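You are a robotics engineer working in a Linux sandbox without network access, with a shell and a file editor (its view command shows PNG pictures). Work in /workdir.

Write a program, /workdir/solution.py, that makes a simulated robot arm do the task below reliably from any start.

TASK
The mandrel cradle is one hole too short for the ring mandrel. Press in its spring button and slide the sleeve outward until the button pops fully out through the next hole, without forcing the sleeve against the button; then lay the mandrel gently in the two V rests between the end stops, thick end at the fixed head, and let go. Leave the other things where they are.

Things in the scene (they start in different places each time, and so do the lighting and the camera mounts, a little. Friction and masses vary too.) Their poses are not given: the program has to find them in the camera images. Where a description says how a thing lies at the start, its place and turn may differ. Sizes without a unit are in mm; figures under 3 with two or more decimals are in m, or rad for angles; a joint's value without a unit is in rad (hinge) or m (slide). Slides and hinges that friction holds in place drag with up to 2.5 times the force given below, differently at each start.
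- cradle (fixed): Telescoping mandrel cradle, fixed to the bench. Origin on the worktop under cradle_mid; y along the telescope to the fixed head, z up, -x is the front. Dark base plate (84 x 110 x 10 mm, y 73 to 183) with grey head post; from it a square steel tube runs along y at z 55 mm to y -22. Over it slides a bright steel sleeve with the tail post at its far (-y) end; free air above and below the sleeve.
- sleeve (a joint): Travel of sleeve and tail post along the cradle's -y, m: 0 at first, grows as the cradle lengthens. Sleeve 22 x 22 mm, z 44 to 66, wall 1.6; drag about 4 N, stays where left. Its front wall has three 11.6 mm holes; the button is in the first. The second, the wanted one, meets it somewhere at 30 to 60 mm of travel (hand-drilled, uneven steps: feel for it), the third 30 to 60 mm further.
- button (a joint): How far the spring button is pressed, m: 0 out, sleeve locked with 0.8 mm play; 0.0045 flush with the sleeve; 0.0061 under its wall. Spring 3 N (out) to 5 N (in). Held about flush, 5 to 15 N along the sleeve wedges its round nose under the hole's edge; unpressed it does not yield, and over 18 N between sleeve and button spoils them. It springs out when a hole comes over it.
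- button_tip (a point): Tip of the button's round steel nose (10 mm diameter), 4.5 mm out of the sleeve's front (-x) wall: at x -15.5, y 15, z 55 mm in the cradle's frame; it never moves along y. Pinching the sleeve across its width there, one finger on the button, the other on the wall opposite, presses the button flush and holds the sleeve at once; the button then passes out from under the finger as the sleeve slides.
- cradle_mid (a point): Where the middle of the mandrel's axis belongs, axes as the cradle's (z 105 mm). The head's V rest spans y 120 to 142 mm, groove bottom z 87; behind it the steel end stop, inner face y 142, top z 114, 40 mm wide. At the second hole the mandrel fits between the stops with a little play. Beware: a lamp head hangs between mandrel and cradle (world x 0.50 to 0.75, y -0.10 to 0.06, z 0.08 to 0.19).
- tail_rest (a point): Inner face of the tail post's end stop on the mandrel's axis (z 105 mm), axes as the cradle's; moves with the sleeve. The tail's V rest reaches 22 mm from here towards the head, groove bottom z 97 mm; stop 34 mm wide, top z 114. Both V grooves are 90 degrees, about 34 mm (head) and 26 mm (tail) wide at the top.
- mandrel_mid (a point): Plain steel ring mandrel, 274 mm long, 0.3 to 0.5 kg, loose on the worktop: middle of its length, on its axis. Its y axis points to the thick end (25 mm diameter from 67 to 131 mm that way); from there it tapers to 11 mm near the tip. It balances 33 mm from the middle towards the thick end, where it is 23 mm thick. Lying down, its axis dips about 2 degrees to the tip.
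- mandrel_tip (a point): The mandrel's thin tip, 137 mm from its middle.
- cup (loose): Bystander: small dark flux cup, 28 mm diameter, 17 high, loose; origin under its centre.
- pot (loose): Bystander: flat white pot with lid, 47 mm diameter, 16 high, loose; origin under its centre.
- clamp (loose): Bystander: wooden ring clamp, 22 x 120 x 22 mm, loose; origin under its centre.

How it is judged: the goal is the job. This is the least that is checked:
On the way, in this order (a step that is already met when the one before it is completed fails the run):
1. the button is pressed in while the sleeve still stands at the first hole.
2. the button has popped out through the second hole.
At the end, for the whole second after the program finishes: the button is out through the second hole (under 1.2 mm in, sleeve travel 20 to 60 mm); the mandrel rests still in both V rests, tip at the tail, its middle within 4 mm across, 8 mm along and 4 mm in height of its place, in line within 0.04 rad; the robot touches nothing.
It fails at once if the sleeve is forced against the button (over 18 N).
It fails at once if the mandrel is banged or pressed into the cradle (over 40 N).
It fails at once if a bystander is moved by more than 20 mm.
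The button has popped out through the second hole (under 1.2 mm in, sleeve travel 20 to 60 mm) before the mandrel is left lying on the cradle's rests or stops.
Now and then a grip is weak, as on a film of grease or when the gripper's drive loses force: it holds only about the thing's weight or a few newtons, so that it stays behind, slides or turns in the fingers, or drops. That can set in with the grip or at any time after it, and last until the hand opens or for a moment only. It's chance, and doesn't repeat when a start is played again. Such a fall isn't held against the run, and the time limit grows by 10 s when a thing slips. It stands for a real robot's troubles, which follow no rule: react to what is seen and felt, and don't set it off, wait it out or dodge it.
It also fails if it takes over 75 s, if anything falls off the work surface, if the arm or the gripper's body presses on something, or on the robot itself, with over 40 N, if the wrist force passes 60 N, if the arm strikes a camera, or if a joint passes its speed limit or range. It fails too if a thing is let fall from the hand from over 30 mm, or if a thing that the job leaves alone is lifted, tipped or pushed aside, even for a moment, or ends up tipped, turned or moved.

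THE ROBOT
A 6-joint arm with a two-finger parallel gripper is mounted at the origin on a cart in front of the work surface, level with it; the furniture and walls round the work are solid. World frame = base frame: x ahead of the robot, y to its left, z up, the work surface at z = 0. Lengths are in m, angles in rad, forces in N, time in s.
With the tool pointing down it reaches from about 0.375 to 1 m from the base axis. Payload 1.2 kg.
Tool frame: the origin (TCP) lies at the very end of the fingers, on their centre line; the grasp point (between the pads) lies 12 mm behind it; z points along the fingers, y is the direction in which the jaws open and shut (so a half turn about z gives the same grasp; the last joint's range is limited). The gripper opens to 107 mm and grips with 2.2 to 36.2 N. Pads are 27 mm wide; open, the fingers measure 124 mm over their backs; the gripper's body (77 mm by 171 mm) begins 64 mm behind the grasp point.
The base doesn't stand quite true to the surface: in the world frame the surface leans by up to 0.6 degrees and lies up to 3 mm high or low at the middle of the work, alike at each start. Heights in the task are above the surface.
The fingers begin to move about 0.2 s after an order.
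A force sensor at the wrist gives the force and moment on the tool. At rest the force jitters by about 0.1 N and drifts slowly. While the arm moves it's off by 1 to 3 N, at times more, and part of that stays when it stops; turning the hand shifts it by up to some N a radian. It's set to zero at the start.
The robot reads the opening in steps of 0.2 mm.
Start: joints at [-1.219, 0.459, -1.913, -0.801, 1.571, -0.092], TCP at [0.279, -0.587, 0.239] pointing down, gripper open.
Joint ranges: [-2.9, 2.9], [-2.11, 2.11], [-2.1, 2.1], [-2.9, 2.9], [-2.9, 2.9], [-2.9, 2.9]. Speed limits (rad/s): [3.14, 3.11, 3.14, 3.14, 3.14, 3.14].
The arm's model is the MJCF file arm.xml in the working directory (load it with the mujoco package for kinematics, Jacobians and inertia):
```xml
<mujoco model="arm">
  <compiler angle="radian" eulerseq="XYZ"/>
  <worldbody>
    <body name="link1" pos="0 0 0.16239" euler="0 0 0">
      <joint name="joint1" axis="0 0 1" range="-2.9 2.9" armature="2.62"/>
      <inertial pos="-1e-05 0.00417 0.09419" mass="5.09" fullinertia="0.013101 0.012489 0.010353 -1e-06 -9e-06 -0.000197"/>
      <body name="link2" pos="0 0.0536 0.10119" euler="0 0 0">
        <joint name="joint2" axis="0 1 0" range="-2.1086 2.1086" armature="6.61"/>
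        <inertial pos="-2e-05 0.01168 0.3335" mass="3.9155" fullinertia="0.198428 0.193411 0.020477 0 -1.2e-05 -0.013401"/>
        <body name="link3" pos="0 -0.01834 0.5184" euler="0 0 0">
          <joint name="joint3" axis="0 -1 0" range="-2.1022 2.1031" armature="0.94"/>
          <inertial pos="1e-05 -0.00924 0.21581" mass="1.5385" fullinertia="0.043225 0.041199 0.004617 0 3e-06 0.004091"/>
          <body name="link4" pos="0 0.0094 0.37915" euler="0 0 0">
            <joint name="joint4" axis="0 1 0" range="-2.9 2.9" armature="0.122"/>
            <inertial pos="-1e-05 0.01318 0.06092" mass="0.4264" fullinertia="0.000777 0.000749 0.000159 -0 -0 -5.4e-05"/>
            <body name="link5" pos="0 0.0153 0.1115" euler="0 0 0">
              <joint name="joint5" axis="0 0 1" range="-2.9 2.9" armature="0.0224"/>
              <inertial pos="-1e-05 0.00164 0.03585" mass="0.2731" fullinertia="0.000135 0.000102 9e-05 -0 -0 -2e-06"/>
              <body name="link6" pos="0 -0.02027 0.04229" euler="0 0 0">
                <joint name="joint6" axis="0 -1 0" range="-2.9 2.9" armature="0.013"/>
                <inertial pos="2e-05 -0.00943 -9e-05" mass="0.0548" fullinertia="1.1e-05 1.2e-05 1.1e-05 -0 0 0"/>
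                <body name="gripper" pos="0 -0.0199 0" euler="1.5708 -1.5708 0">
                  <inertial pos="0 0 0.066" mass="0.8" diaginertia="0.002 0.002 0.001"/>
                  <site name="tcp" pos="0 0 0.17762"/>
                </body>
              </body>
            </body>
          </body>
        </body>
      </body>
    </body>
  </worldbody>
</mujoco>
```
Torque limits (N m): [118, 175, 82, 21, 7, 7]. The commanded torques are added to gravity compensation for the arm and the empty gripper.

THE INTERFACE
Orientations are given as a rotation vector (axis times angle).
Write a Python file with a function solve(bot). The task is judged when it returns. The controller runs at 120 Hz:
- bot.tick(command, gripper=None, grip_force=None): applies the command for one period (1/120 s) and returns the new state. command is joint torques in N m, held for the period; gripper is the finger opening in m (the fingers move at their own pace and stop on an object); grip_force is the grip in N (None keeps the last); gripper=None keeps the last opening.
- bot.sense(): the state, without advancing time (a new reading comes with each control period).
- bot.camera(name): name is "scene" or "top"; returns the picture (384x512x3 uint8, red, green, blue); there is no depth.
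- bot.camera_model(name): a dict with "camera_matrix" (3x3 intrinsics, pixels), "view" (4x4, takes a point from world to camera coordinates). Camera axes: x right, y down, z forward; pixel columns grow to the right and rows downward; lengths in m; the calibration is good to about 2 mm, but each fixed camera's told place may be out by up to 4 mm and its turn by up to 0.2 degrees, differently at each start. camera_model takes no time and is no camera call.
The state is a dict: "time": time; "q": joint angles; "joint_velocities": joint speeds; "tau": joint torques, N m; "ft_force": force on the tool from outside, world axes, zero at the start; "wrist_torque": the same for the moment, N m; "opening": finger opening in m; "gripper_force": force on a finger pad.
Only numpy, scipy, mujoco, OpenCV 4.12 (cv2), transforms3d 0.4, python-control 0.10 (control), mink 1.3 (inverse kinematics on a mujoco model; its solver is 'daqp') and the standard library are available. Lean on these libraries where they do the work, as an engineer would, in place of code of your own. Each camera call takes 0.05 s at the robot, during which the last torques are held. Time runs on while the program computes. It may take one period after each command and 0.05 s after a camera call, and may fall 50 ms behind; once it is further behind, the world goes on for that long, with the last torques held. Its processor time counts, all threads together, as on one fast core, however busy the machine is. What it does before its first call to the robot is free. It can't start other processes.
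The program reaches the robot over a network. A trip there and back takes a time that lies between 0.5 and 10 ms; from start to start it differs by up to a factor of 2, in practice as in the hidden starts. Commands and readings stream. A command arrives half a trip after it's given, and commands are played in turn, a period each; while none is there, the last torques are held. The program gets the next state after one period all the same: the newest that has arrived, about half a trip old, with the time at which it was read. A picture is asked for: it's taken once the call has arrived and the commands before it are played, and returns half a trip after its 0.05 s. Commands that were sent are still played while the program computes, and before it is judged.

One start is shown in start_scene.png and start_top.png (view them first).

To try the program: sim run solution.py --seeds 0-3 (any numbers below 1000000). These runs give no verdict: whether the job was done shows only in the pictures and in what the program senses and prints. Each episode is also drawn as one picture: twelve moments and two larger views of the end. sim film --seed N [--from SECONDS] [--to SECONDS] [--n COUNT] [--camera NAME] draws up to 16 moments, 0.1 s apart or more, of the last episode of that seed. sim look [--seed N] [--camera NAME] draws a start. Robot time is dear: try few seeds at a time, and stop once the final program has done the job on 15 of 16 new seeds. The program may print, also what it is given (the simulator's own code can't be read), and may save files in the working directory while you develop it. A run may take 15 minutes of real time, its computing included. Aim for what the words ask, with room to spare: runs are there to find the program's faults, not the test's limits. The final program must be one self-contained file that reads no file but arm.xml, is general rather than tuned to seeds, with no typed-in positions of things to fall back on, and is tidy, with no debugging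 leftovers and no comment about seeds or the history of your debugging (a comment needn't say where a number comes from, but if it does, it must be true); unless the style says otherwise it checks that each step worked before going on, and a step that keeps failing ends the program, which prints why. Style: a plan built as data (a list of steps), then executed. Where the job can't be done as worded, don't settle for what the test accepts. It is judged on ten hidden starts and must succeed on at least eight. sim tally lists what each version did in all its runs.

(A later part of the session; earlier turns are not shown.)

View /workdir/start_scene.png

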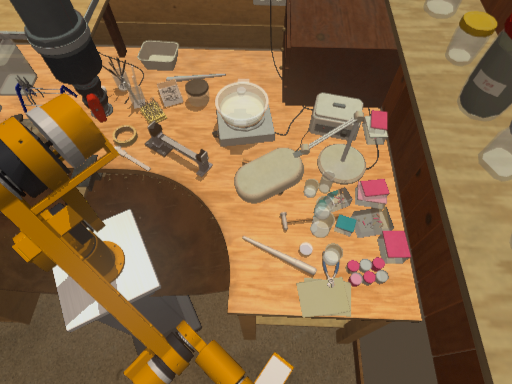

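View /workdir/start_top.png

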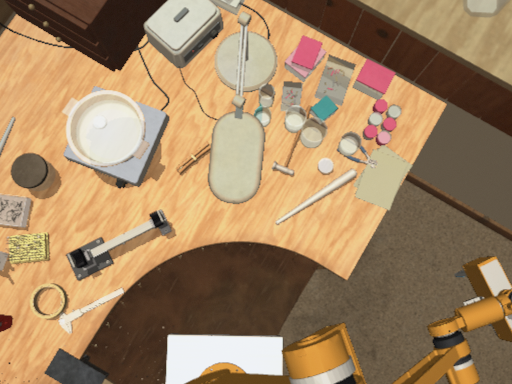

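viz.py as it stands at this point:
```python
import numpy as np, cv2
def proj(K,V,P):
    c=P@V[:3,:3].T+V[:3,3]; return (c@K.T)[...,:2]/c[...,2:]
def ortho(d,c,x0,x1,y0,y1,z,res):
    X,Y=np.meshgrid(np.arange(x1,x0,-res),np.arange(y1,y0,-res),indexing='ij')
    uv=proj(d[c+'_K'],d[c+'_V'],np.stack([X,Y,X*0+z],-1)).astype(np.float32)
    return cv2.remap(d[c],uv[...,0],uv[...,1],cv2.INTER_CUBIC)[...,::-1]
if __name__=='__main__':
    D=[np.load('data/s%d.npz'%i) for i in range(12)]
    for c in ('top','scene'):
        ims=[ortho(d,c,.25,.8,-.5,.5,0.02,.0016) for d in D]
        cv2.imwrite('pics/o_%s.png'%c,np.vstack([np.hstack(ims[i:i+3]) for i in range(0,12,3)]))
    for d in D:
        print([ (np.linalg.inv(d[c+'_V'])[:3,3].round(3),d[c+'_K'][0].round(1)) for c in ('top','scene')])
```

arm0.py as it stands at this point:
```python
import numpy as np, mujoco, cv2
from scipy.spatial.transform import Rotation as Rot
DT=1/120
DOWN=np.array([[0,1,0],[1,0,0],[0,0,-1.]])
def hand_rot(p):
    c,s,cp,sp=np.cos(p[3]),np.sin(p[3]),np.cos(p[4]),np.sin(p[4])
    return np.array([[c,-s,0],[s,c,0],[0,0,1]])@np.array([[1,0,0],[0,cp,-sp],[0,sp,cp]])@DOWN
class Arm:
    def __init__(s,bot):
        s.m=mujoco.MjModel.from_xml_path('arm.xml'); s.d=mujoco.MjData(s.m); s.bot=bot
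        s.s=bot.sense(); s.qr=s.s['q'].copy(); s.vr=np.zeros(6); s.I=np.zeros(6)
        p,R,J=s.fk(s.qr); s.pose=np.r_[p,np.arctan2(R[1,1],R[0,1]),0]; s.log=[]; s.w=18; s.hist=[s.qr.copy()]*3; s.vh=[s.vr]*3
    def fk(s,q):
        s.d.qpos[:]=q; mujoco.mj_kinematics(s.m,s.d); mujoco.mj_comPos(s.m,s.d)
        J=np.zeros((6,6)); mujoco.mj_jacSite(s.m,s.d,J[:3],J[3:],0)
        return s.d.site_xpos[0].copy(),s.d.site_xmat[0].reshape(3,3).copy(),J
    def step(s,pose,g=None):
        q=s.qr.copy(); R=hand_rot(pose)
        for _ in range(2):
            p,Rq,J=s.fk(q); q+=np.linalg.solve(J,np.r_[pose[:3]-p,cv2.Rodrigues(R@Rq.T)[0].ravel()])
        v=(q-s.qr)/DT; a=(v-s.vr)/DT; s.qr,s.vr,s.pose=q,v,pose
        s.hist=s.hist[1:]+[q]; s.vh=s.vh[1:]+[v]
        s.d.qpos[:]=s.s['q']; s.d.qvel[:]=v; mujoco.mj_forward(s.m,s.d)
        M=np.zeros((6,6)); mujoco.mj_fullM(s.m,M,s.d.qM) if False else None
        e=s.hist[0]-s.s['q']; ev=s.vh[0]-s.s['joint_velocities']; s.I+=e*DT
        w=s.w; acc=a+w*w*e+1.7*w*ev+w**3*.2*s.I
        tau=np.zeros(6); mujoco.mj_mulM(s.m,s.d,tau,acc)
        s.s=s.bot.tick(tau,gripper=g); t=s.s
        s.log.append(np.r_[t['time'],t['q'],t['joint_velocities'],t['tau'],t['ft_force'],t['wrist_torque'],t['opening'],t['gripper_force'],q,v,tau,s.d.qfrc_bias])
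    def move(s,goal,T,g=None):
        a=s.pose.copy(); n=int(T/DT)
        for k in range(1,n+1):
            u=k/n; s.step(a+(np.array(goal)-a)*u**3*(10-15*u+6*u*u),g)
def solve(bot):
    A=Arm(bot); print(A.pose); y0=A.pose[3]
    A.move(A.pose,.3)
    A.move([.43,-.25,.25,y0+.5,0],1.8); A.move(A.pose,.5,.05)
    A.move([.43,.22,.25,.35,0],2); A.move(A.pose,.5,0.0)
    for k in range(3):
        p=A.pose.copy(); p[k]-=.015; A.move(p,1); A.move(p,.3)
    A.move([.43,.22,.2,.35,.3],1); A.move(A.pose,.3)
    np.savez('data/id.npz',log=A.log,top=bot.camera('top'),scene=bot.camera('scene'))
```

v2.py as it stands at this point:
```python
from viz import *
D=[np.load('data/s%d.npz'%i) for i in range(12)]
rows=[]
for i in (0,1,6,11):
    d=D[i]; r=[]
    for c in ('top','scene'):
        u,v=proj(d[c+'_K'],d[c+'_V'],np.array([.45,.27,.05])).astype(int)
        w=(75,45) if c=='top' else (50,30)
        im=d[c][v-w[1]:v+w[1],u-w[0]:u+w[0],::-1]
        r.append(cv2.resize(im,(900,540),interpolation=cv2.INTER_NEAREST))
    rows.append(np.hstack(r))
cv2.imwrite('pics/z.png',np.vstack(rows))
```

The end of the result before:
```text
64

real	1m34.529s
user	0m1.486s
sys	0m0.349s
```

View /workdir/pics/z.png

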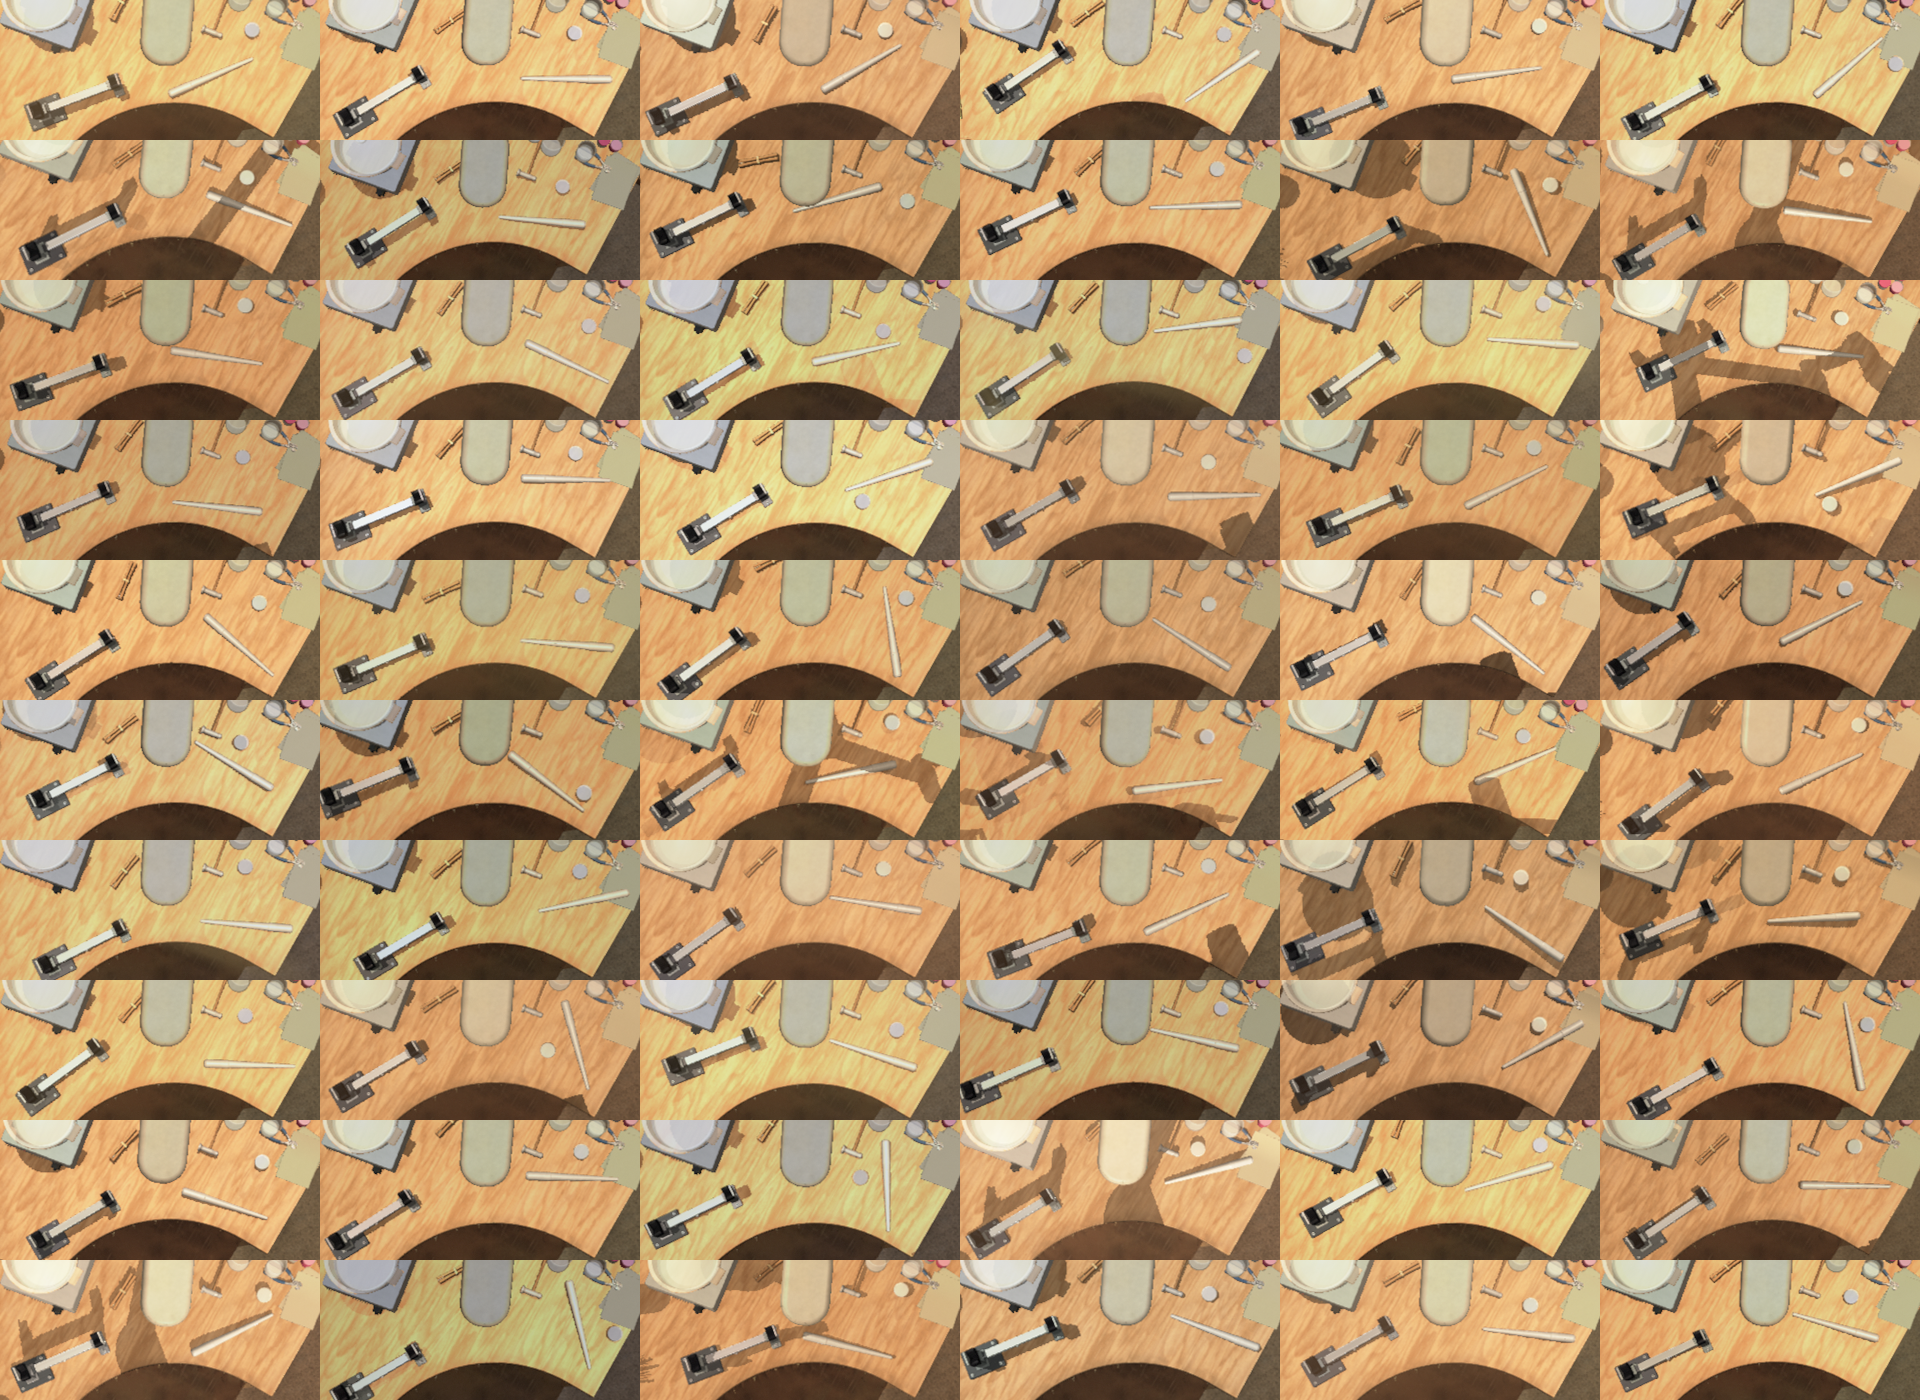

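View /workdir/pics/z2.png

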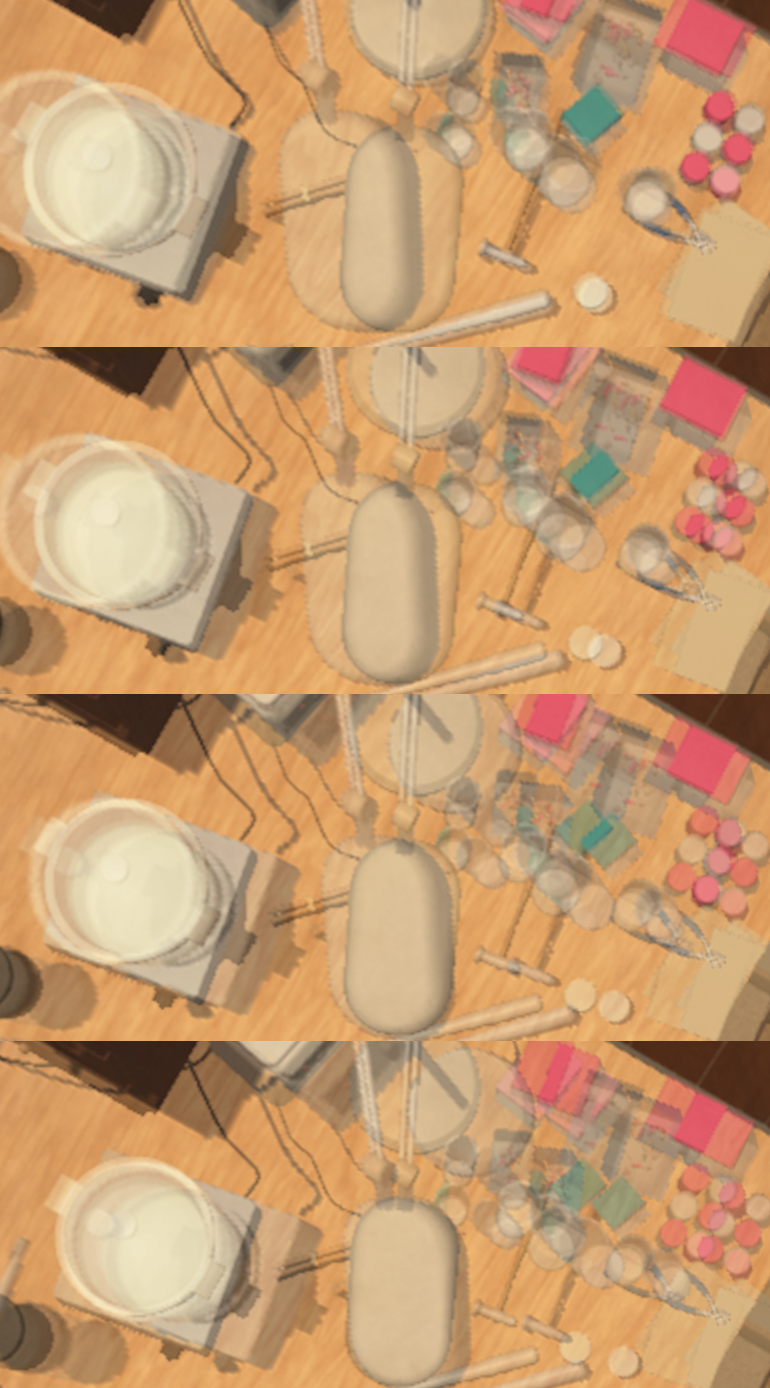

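```bash
cd /workdir; python - <<'E'
s=open('arm0.py').read()
s=s[:s.index('def solve')]
s=s.replace("""        v=(q-s.qr)/DT; a=(v-s.vr)/DT; s.qr,s.vr,s.pose=q,v,pose
""","""        s.pose=pose; s.servo(q,g)
    def servo(s,q,g=None):
        v=(q-s.qr)/DT; a=(v-s.vr)/DT; s.qr,s.vr=q,v
""")
s+='''
def solve(bot):
  A=Arm(bot)
  try:
    q0=A.qr.copy(); q1=np.array([0.348,0.654,-1.494,2.564,-1.571,1.569])
    for k in range(1,361):
        u=k/360; w=u**3*(10-15*u+6*u*u); A.servo(q0+(q1-q0)*w+np.array([0,-.15,0,0,0,0])*4*w*(1-w))
    p,R,J=A.fk(A.qr); A.pose=np.r_[p,np.arctan2(R[1,1],R[0,1]),0]
    A.move(A.pose,.3,.04)
    A.move([.43,.23,.12,.35,0],1.2); A.move(A.pose,.3,0.)
    for k in range(3):
        p=A.pose.copy(); p[k]-=.012; A.move(p,1); A.move(p,.3)
    A.move([.43,.23,.14,.6,.1],.8); A.move(A.pose,.3)
  finally:
    np.savez('data/id.npz',log=A.log)
'''
open('arm0.py','w').write(s)
E
sim run arm0.py --seeds 0-0
cat > pl0.py <<'E'
import numpy as np, matplotlib; matplotlib.use('Agg'); import matplotlib.pyplot as P
L=np.load('data/id.npz')['log']; t=L[:,0]
f,a=P.subplots(7,2,figsize=(18,16))
for j in range(6):
    a[j,0].plot(t[2:],1e3*(L[:-2,27+j]-L[2:,1+j])); a[j,0].plot(t,10*L[:,33+j]); a[j,0].set_ylim(-15,15);a[j,0].grid()
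    a[j,1].plot(t,L[:,39+j]); a[j,1].plot(t,L[:,13+j]-L[:,45+j]);a[j,1].grid()
a[6,0].plot(t,L[:,19:22]); a[6,1].plot(t,L[:,22:25]); a[6,1].plot(t,L[:,25]);P.tight_layout(); P.savefig('pics/z.png',dpi=90)
print(np.unique(np.diff(t).round(4),return_counts=True),t[:5]); print(L[-30:,7:13].std(0),L[-30:,1:7].std(0))
print(L[350:520:6,[0,25,26]])
E
python pl0.py
```

View /workdir/pics/z.png

```text
seed 0: ran (11.1 s)
  peaks (forces smoothed over 0.04 s; joint_speed as a share of its limit): {'wrist_N': 0.97, 'joint_speed': 0.67}
seed 0 drawn, picture: /workdir/pics/film_14_0.png
1 run
(array([0.0083, 0.0084]), array([783, 392])) [0.0083 0.0167 0.025  0.0333 0.0417]
[0.00023685 0.00039496 0.00025068 0.00030729 0.00027418 0.00196403] [1.42349343e-06 1.32615118e-06 1.60252490e-06 1.71879438e-06
 1.42370349e-06 1.68504297e-05]
[[2.925    0.106722 0.      ]
 [2.975    0.106722 0.      ]
 [3.025    0.106722 0.      ]
 [3.075    0.106722 0.      ]
 [3.125    0.106722 0.      ]
 [3.175    0.106722 0.      ]
 [3.225    0.105182 0.      ]
 [3.275    0.098252 0.      ]
 [3.325    0.089012 0.      ]
 [3.375    0.078848 0.      ]
 [3.425    0.06853  0.      ]
 [3.475    0.058058 0.      ]
 [3.525    0.047894 0.      ]
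 [3.575    0.042812 0.      ]
 [3.625    0.040964 0.      ]
 [3.675    0.040348 0.      ]
 [3.725    0.04004  0.      ]
 [3.775    0.04004  0.      ]
 [3.825    0.04004  0.      ]
 [3.875    0.04004  0.      ]
 [3.925    0.04004  0.      ]
 [3.975    0.04004  0.      ]
 [4.025    0.04004  0.      ]
 [4.075    0.04004  0.      ]
 [4.125    0.04004  0.      ]
 [4.175    0.04004  0.      ]
 [4.225    0.04004  0.      ]
 [4.275    0.04004  0.      ]
 [4.325    0.04004  0.      ]]
```

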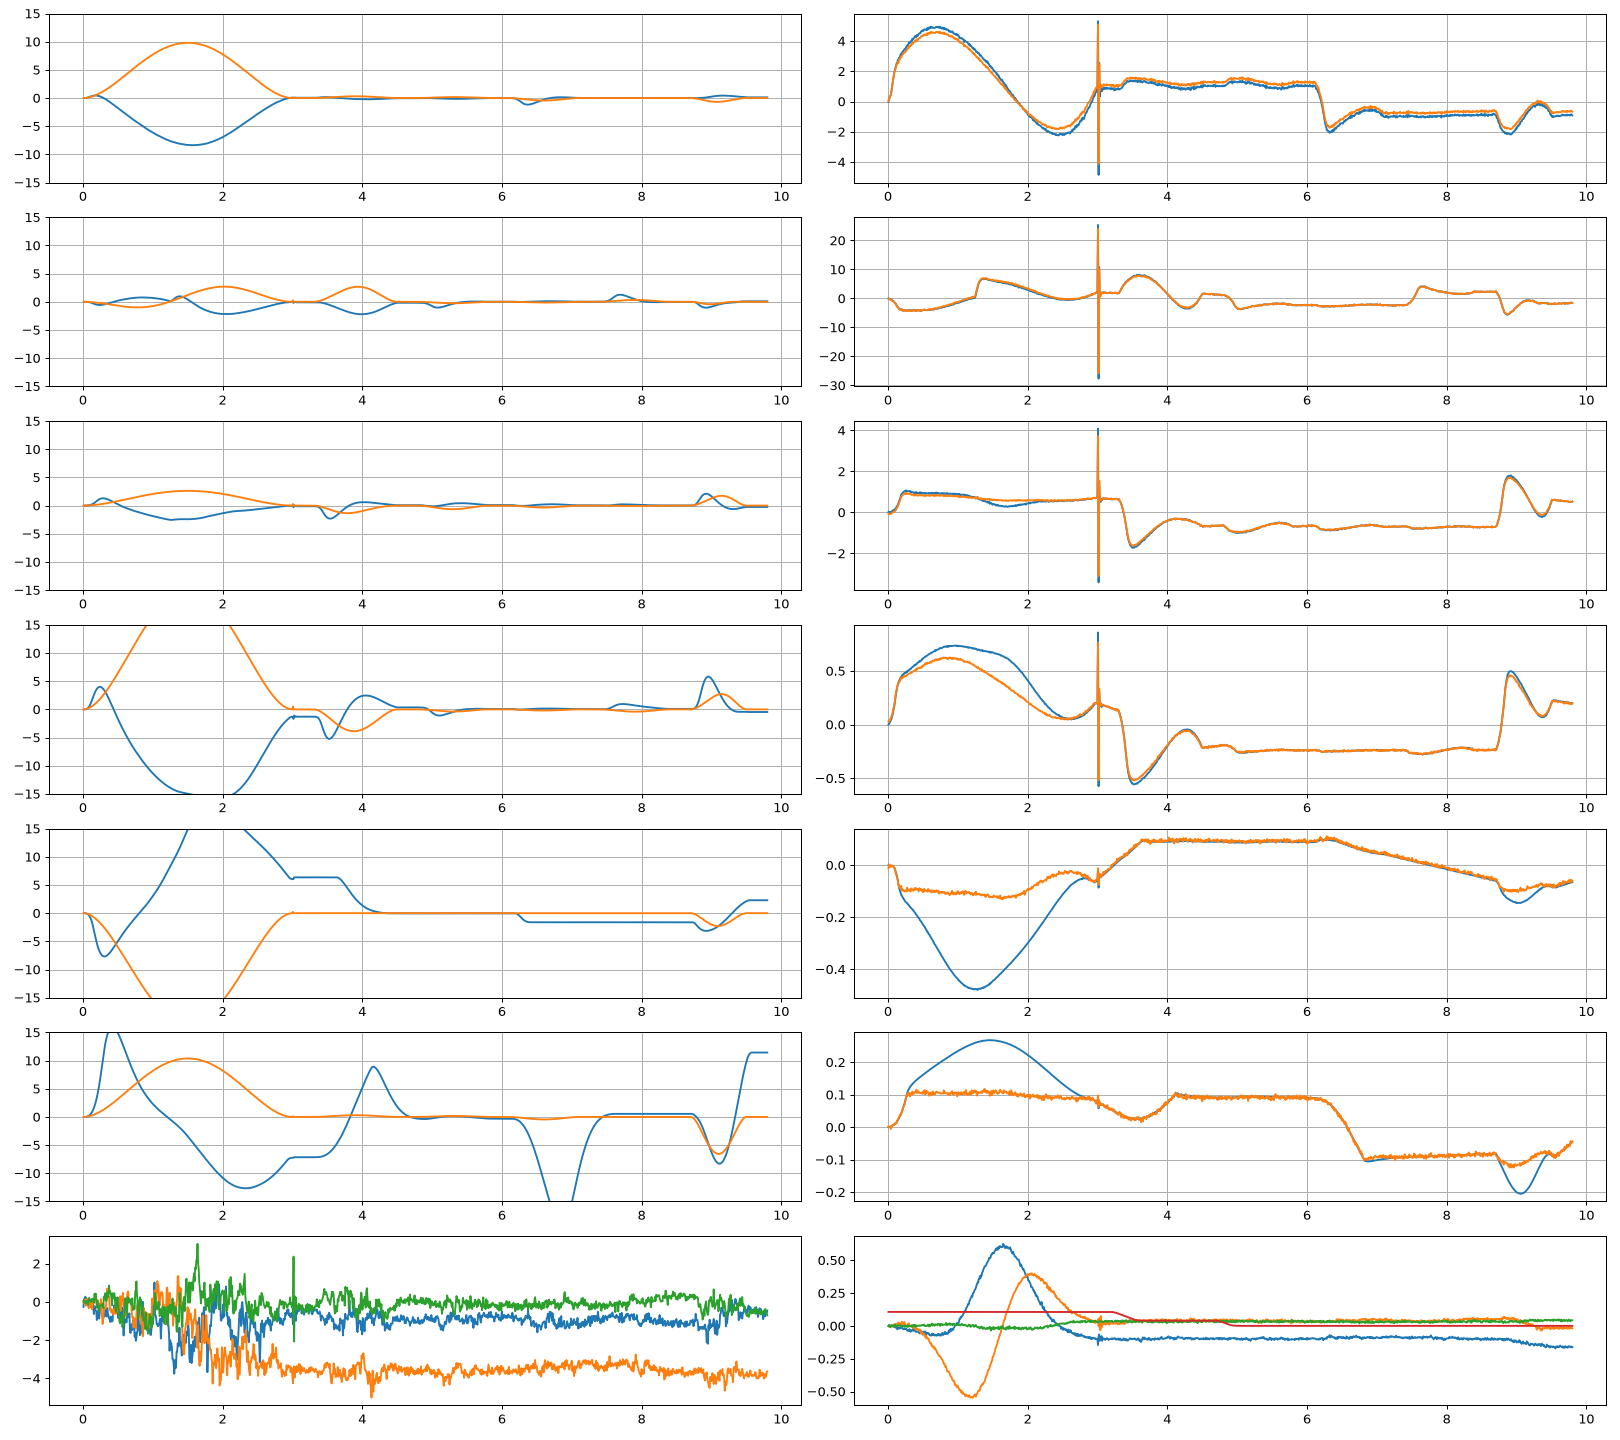

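```bash
cd /workdir; python - <<'E'
import numpy as np
np.set_printoptions(precision=4,suppress=True,linewidth=150)
L=np.load('data/id.npz')['log']
print(np.c_[L[:,0],L[:,40],L[:,14]-L[:,46],L[:,8]*100,L[:,42],L[:,16]-L[:,48],L[:,10]*100][357:372])
print(L[:4,0])
E
```

View /workdir/pics/film_14_0.png

```text
[[  2.9833   1.9386   1.9758  -0.0173   0.2015   0.2028   0.0232]
 [  2.9917   2.1834   2.2019  -0.0094   0.1955   0.198   -0.0451]
 [  3.       2.2011   2.2103   0.001    0.1998   0.1998  -0.0038]
 [  3.0083  25.346   23.9735   2.7546   0.858    0.762    3.7537]
 [  3.0167 -27.6609 -25.8052  -1.0527  -0.5741  -0.5177   0.3579]
 [  3.025   10.801   10.0977   0.6088   0.3108   0.3345   0.0953]
 [  3.0333   0.6542   0.7043   0.5929   0.2157   0.1866   0.5993]
 [  3.0417   0.6335   0.8121   0.2645   0.1801   0.2043   0.0238]
 [  3.05     1.5029   1.6191   0.0746   0.1977   0.1746   0.5072]
 [  3.0583   1.925    1.95    -0.0324   0.1627   0.1843   0.0122]
 [  3.0667   2.1116   2.0982   0.0119   0.1843   0.1801  -0.0082]
 [  3.075    1.9476   1.9591   0.0835   0.1847   0.1816  -0.0071]
 [  3.0833   1.7662   1.7715  -0.0317   0.1857   0.1812   0.017 ]
 [  3.0917   2.0883   2.0978  -0.023    0.1776   0.177    0.0234]
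 [  3.1      2.0777   2.0861   0.0297   0.1751   0.1777   0.0195]]
[0.0083 0.0167 0.025  0.0333]
```

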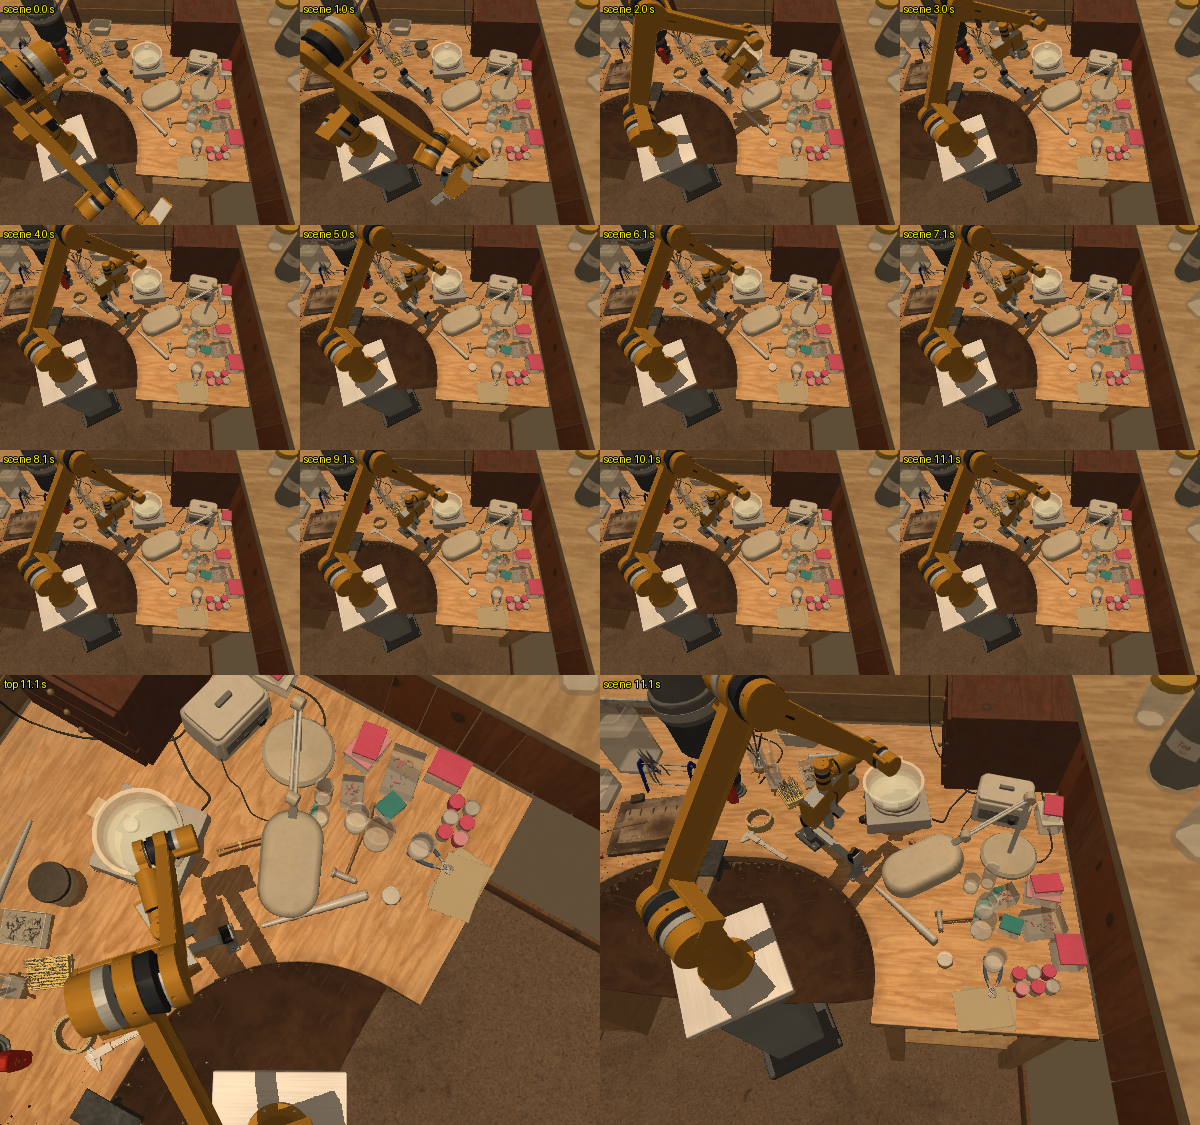

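```bash
cd /workdir; python -c "import mujoco; print(mujoco.__version__)"; mkdir -p src; cat > src/a_head.py <<'E'
"""Lengthen the mandrel cradle by one hole, then lay the ring mandrel in it.

The top camera finds the things to a few mm; the fingers then feel the cradle,
which also corrects the camera. The job is the list PLAN at the end of the file.

A "pose" of the hand is [x, y, z, yaw, lean] of the grasp point. At yaw 0 the jaws
move along world x and hold a bar lying along y; lean turns the hand about the jaws'
axis and raises the bar's +y end. Things have the same five coordinates.
"""
import itertools
from collections import Counter, namedtuple

import cv2
import mujoco
import numpy as np

MM = 1e-3
DT = 1 / 120
UP = np.array([0.0, 0.0, 1.0])

# The cradle, in its own frame.
SLEEVE_WIDTH, SLEEVE_Z, SLEEVE_TOP = 22 * MM, 55 * MM, 66 * MM
BUTTON_Y = 15 * MM
HEAD_STOP_Y, STOP_TOP, AXIS_Z = 142 * MM, 114 * MM, 105 * MM
SECOND_HOLE = (30 * MM, 60 * MM)

# The mandrel, in its own frame.
HALF_LENGTH, BALANCE_Y, LYING_DIP = 137 * MM, 33 * MM, 0.035
LYING_Z = 10.3 * MM

POT_RADIUS, POT_TOP = 23.5 * MM, 16 * MM
LAMP = np.array([[0.50, -0.10, 0.08], [0.75, 0.06, 0.19]])

# The hand.
PAD_HALF, FINGER_THICK, TIP_AHEAD, BODY_BEHIND = 13.5 * MM, 8.5 * MM, 12 * MM, 64 * MM
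FULL_GRIP = 36.0


class StepFailed(Exception):
    """A step's check did not pass; the message says why."""


def require(condition, why):
    if not condition:
        raise StepFailed(why)


def wrap(angle):
    return (angle + np.pi) % (2 * np.pi) - np.pi


def rotation(pose):
    cy, sy, cl, sl = np.cos(pose[3]), np.sin(pose[3]), np.cos(pose[4]), np.sin(pose[4])
    return np.array([[cy, -sy * cl, sy * sl], [sy, cy * cl, -cy * sl], [0, sl, cl]])


def shifted(pose, by):
    return pose + np.r_[by, 0, 0]


def at_height(pose, z):
    return shifted(pose, UP * (z - pose[2]))


def mandrel_radius(y):
    return np.interp(y, [-HALF_LENGTH, 67 * MM], [5.5 * MM, 12.5 * MM])


E
cat > src/b_vision.py <<'E'
# ---------------------------------------------------------------- seeing

def placed(planar, points):
    """World points (n, m, 3) of a thing's own points (m, 3) at n poses [x, y, yaw]."""
    x, y, yaw = np.atleast_2d(planar).T[:, :, None]
    px, py, pz = points.T
    c, s = np.cos(yaw), np.sin(yaw)
    return np.stack([x + c * px - s * py, y + s * px + c * py, 0 * x + pz], -1)


def row(start, end, count):
    """Points from start to end, which are given in mm."""
    return np.linspace(start, end, count) * MM


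def edge(start, end, count, outward):
    """Pairs of points just inside and just outside a straight edge."""
    points, step = row(start, end, count), np.array([*outward, 0]) * 1.5 * MM
    return np.array([points - step, points + step])


def climb(score, start, steps, rounds):
    """Maximum of a vectorised score on ever finer grids round start."""
    grid = np.array(list(itertools.product(range(-2, 3), repeat=len(start)))) * steps
    for level in range(rounds):
        candidates = start + grid * 0.55 ** level
        values = score(candidates)
        start = candidates[values.argmax()]
    return start, values.max()


class Picture:
    """A picture from the top camera, read at world points."""

    REGION = ((0.28, 0.74), (-0.52, 0.52))

    def __init__(self, image, model, correction):
        self.projection = np.array(model["camera_matrix"]) @ np.array(model["view"])[:3]
        self.projection[:, 3] -= self.projection[:, :3] @ correction
        red, green, blue = cv2.split(image.astype(np.float32))
        warm = (red + green) / 2
        # Steel and paint are greyer than the wood under any lighting, shadows included.
        self.grey = np.minimum((blue + 20) / (warm + 20), 1)
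        bench = self.bench_grid(0.01, 0)
        self.light = warm / np.median(self.read(warm, bench))
        self.cool = (blue - warm) / np.median(self.read(warm - blue, bench))

    def bench_grid(self, step, z):
        x, y = np.meshgrid(*(np.arange(*span, step) for span in self.REGION), indexing="ij")
        return np.stack([x, y, 0 * x + z], -1)

    def read(self, channel, points):
        seen = (points @ self.projection[:, :3].T + self.projection[:, 3]).astype(np.float32)
        return cv2.remap(channel, seen[..., :2] / seen[..., 2:], None, cv2.INTER_LINEAR,
                         borderMode=cv2.BORDER_REPLICATE)

    def mean(self, channel, planar, points):
        return self.read(channel, placed(planar, points)).mean(1)

    def contrast(self, channel, planar, edges):
        inside, outside = np.concatenate(edges, axis=1)
        return self.mean(channel, planar, inside) - self.mean(channel, planar, outside)

    def find_cradle(self):
        """Pose of the cradle: a bright sleeve from a dark plate with a black V rest."""
        sleeve = row((0, -50, 66), (0, 90, 66), 5)
        wood = np.r_[row((-25, -50, 55), (-25, 55, 55), 3), row((23, -50, 55), (23, 55, 55), 3)]
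        plate = row((-33, 90, 10), (-33, 165, 10), 3)
        rest = row((-8, 131, 98), (8, 131, 98), 2)
        outline = [edge((-11, -60, 44), (-11, 60, 44), 20, (-1, 0)),
                   edge((11, -60, 66), (11, 60, 66), 20, (1, 0)),
                   edge((-42, 78, 0), (-42, 178, 0), 12, (-1, 0)),
                   edge((42, 78, 10), (42, 115, 10), 12, (1, 0)),
                   edge((-40, 183, 10), (-15, 183, 10), 10, (0, 1)),
                   edge((-40, 73, 0), (-20, 73, 0), 10, (0, -1))]
        stop = [edge((-15, 142, 114), (15, 142, 114), 10, (0, -2))]

        def look(planar):
            grey = [self.mean(self.grey, planar, part) for part in (sleeve, plate, wood)]
            light = [self.mean(self.light, planar, part) for part in (sleeve, plate, rest)]
            return np.dot([2, 2, -4], grey) + np.dot([1, -0.5, -0.5], light)

        def fit(planar):
            return (self.contrast(self.cool, planar, outline)
                    + 0.15 * self.contrast(self.light, planar, stop))

        grid = self.bench_grid(7 * MM, 0).reshape(-1, 3)
        grid = grid[grid[:, 1] > LAMP[1, 1]]
        candidates = np.concatenate([grid + [0, 0, yaw] for yaw in np.arange(-0.4, 1.3, 0.08)])
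        values = np.concatenate([look(part) for part in np.array_split(candidates, 20)])
        rough, _ = climb(look, candidates[values.argmax()], [3 * MM, 3 * MM, 0.03], 3)
        starts = placed(rough, row((0, -12, 0), (0, 12, 0), 4))[0] + [0, 0, rough[2]]
        (x, y, yaw), quality = max((climb(fit, start, [2 * MM, 2 * MM, 0.02], 7) for start in starts),
                                   key=lambda result: result[1])
        require(quality > 0.3, "the cradle is not to be seen")
        return np.array([x, y, 0, yaw, 0])

    def find_tail_stop(self, cradle):
        """The y, in the cradle's frame, at which the tail's black V rest meets its stop."""
        ys = np.arange(-0.23, -0.06, 0.25 * MM)
        planar = placed(cradle[[0, 1, 3]], ys[:, None] * [0, 1, 0])[0] + [0, 0, cradle[3]]
        z = cradle[2] * UP
        rest = np.concatenate([row((x, 3, 106), (x, 19, 106), 5) for x in (-9, 0, 9)]) + z
        border = [edge((-12, 0, 114), (12, 0, 114), 9, (0, 1)) + z]
        values = self.contrast(self.light, planar, border) - self.mean(self.light, planar, rest)
        require(values.max() > -0.15, "the tail post is not to be seen")
        return ys[values.argmax()]

    def bar_guesses(self, z, count):
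        """The likeliest places [x, y, yaw] of a long, narrow grey bar at height z."""
        step, side = 4 * MM, 5
        grid = self.bench_grid(step, z)
        plan_view = self.read(self.grey, grid)
        size = int(np.hypot(*plan_view.shape))
        middle = np.array(plan_view.shape[::-1]) / 2
        guesses = []
        for yaw in np.arange(0, np.pi, np.pi / 48):
            turn = cv2.getRotationMatrix2D(tuple(middle), -np.degrees(yaw), 1)
            turn[:, 2] += size / 2 - middle
            view = cv2.warpAffine(plan_view, turn, (size, size), borderMode=cv2.BORDER_REPLICATE)
            ridge = view[side:-side] - np.maximum(view[:-2 * side], view[2 * side:])
            bars = cv2.blur(np.clip(ridge, -0.03, 0.12), (int(2 * HALF_LENGTH / step), 1))
            _, value, _, (u, v) = cv2.minMaxLoc(bars)
            column, line = cv2.invertAffineTransform(turn) @ [u, v + side, 1]
            guesses.append((value, *(grid[0, 0, :2] + step * np.array([line, column])), yaw))
        return np.array(sorted(guesses, reverse=True))[:count, 1:]

    def fit_mandrel(self, planar, z, dip):
        """Refine a guess [x, y, yaw] on the mandrel's outline; also gives the fit's quality."""
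        ys = np.linspace(-130, 128, 24) * MM
        axis = np.c_[0 * ys, ys, z + dip * ys]
        sides = [np.array([axis + np.outer(mandrel_radius(ys) + gap, [sign, 0, 0])
                           for gap in (-2 * MM, 2 * MM)]) for sign in (-1, 1)]
        ends = [edge((-2, -136, 0), (2, -136, 0), 3, (0, -2)) + UP * axis[0, 2],
                edge((-6, 136, 0), (6, 136, 0), 3, (0, 2)) + UP * axis[-1, 2]]

        def fit(candidates):
            return self.contrast(self.grey, candidates, sides + ends)

        starts = placed(planar, row((0, -24, 0), (0, 24, 0), 13))[0] + [0, 0, planar[2]]
        rough, _ = climb(fit, planar, [2 * MM, 2 * MM, 0.015], 2)
        starts = placed(rough, row((0, -40, 0), (0, 40, 0), 41))[0] + [0, 0, rough[2]]
        return climb(fit, starts[fit(starts).argmax()], [1.2 * MM, 1.2 * MM, 0.008], 4)

    def find_mandrel(self):
        """Pose of the mandrel lying on the bench."""
        fits = [self.fit_mandrel(guess + [0, 0, half_turn], LYING_Z, LYING_DIP)
                for guess in self.bar_guesses(LYING_Z, 2) for half_turn in (0, np.pi)]
        (x, y, yaw), quality = max(fits, key=lambda result: result[1])
        self.dbg = [round(float(f[1]), 3) for f in fits]
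        require(quality > 0.05, "the mandrel is not to be seen")
        return np.array([x, y, LYING_Z, wrap(yaw), LYING_DIP])

    def find_pot(self, near):
        """Centre [x, y] of the pot if it stands within a finger's reach of a point, else None."""
        angles = np.linspace(0, 2 * np.pi, 16, endpoint=False)
        inner, outer = (np.c_[r * np.cos(angles), r * np.sin(angles), 0 * angles + POT_TOP]
                        for r in (POT_RADIUS - 3 * MM, POT_RADIUS + 4 * MM))
        span = np.arange(-90, 90, 2) * MM
        centres = np.array(list(itertools.product(near[0] + span, near[1] + span, [0])))
        rim = self.read(self.grey, placed(centres, inner)) - self.read(self.grey, placed(centres, outer))
        values = np.minimum(rim, 0.15).mean(1)
        self.dbg2 = values.max()
        return centres[values.argmax(), :2] if values.max() > 0.09 else None


E
sed -i '/starts = placed(planar, row((0, -24/d' src/b_vision.py
cat > tv.py <<'E'
exec(open('src/a_head.py').read()+open('src/b_vision.py').read())
import time
from viz import ortho
np.set_printoptions(precision=3,suppress=True,linewidth=170)
ims=[];R={}
for s in list(range(12))+list(range(100,164)):
    d=np.load('data/s%d.npz'%s); t=time.process_time()
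    P=Picture(d['top'],dict(camera_matrix=d['top_K'],view=d['top_V']),np.zeros(3))
    c=P.find_cradle(); t1=time.process_time(); ty=P.find_tail_stop(c); t2=time.process_time(); m=P.find_mandrel(); t3=time.process_time()
    com=m[:3]+rotation(m)[:,1]*BALANCE_Y; pot=P.find_pot(com)
    rel=None if pot is None else (rotation(m).T@(np.r_[pot,0]-com))[:2]
    print(s,c[[0,1,3]],round(ty*1e3,1),com[:2],round(m[3],2),P.dbg,rel,round(float(P.dbg2),3),np.round([t1-t,t2-t1,t3-t2],2)); R[s]=(c,m,pot)
    X,Y=np.meshgrid(np.arange(.035,-.035,-.001),np.arange(.155,-.155,-.001),indexing='ij')
    W=placed(m[[0,1,3]],np.stack([X.ravel(),Y.ravel(),X.ravel()*0+.01],-1)).reshape(*X.shape,3)
    im=P.read(d['top'],W)[...,::-1].copy()
    for u in (18,292): im[:15,u]=0;im[-15:,u]=0
    im[35,:8]=0; im[35,-8:]=0; cv2.putText(im,str(s),(130,12),0,.4,(0,0,0)); ims.append(im)
ims+=[ims[0]*0]*2
cv2.imwrite('pics/z.png',np.vstack([np.hstack(ims[i:i+6]) for i in range(0,78,6)]))
import pickle; pickle.dump(R,open('data/R.pk','wb'))
E
python tv.py
```

View /workdir/pics/z.png

```text
3.10.0
Traceback (most recent call last):
  File "/workdir/tv.py", line 9, in <module>
    c=P.find_cradle(); t1=time.process_time(); ty=P.find_tail_stop(c); t2=time.process_time(); m=P.find_mandrel(); t3=time.process_time()
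                                                                                                 ~~~~~~~~~~~~~~^^
  File "<string>", line 218, in find_mandrel
  File "<string>", line 45, in require
StepFailed: the mandrel is not to be seen
```

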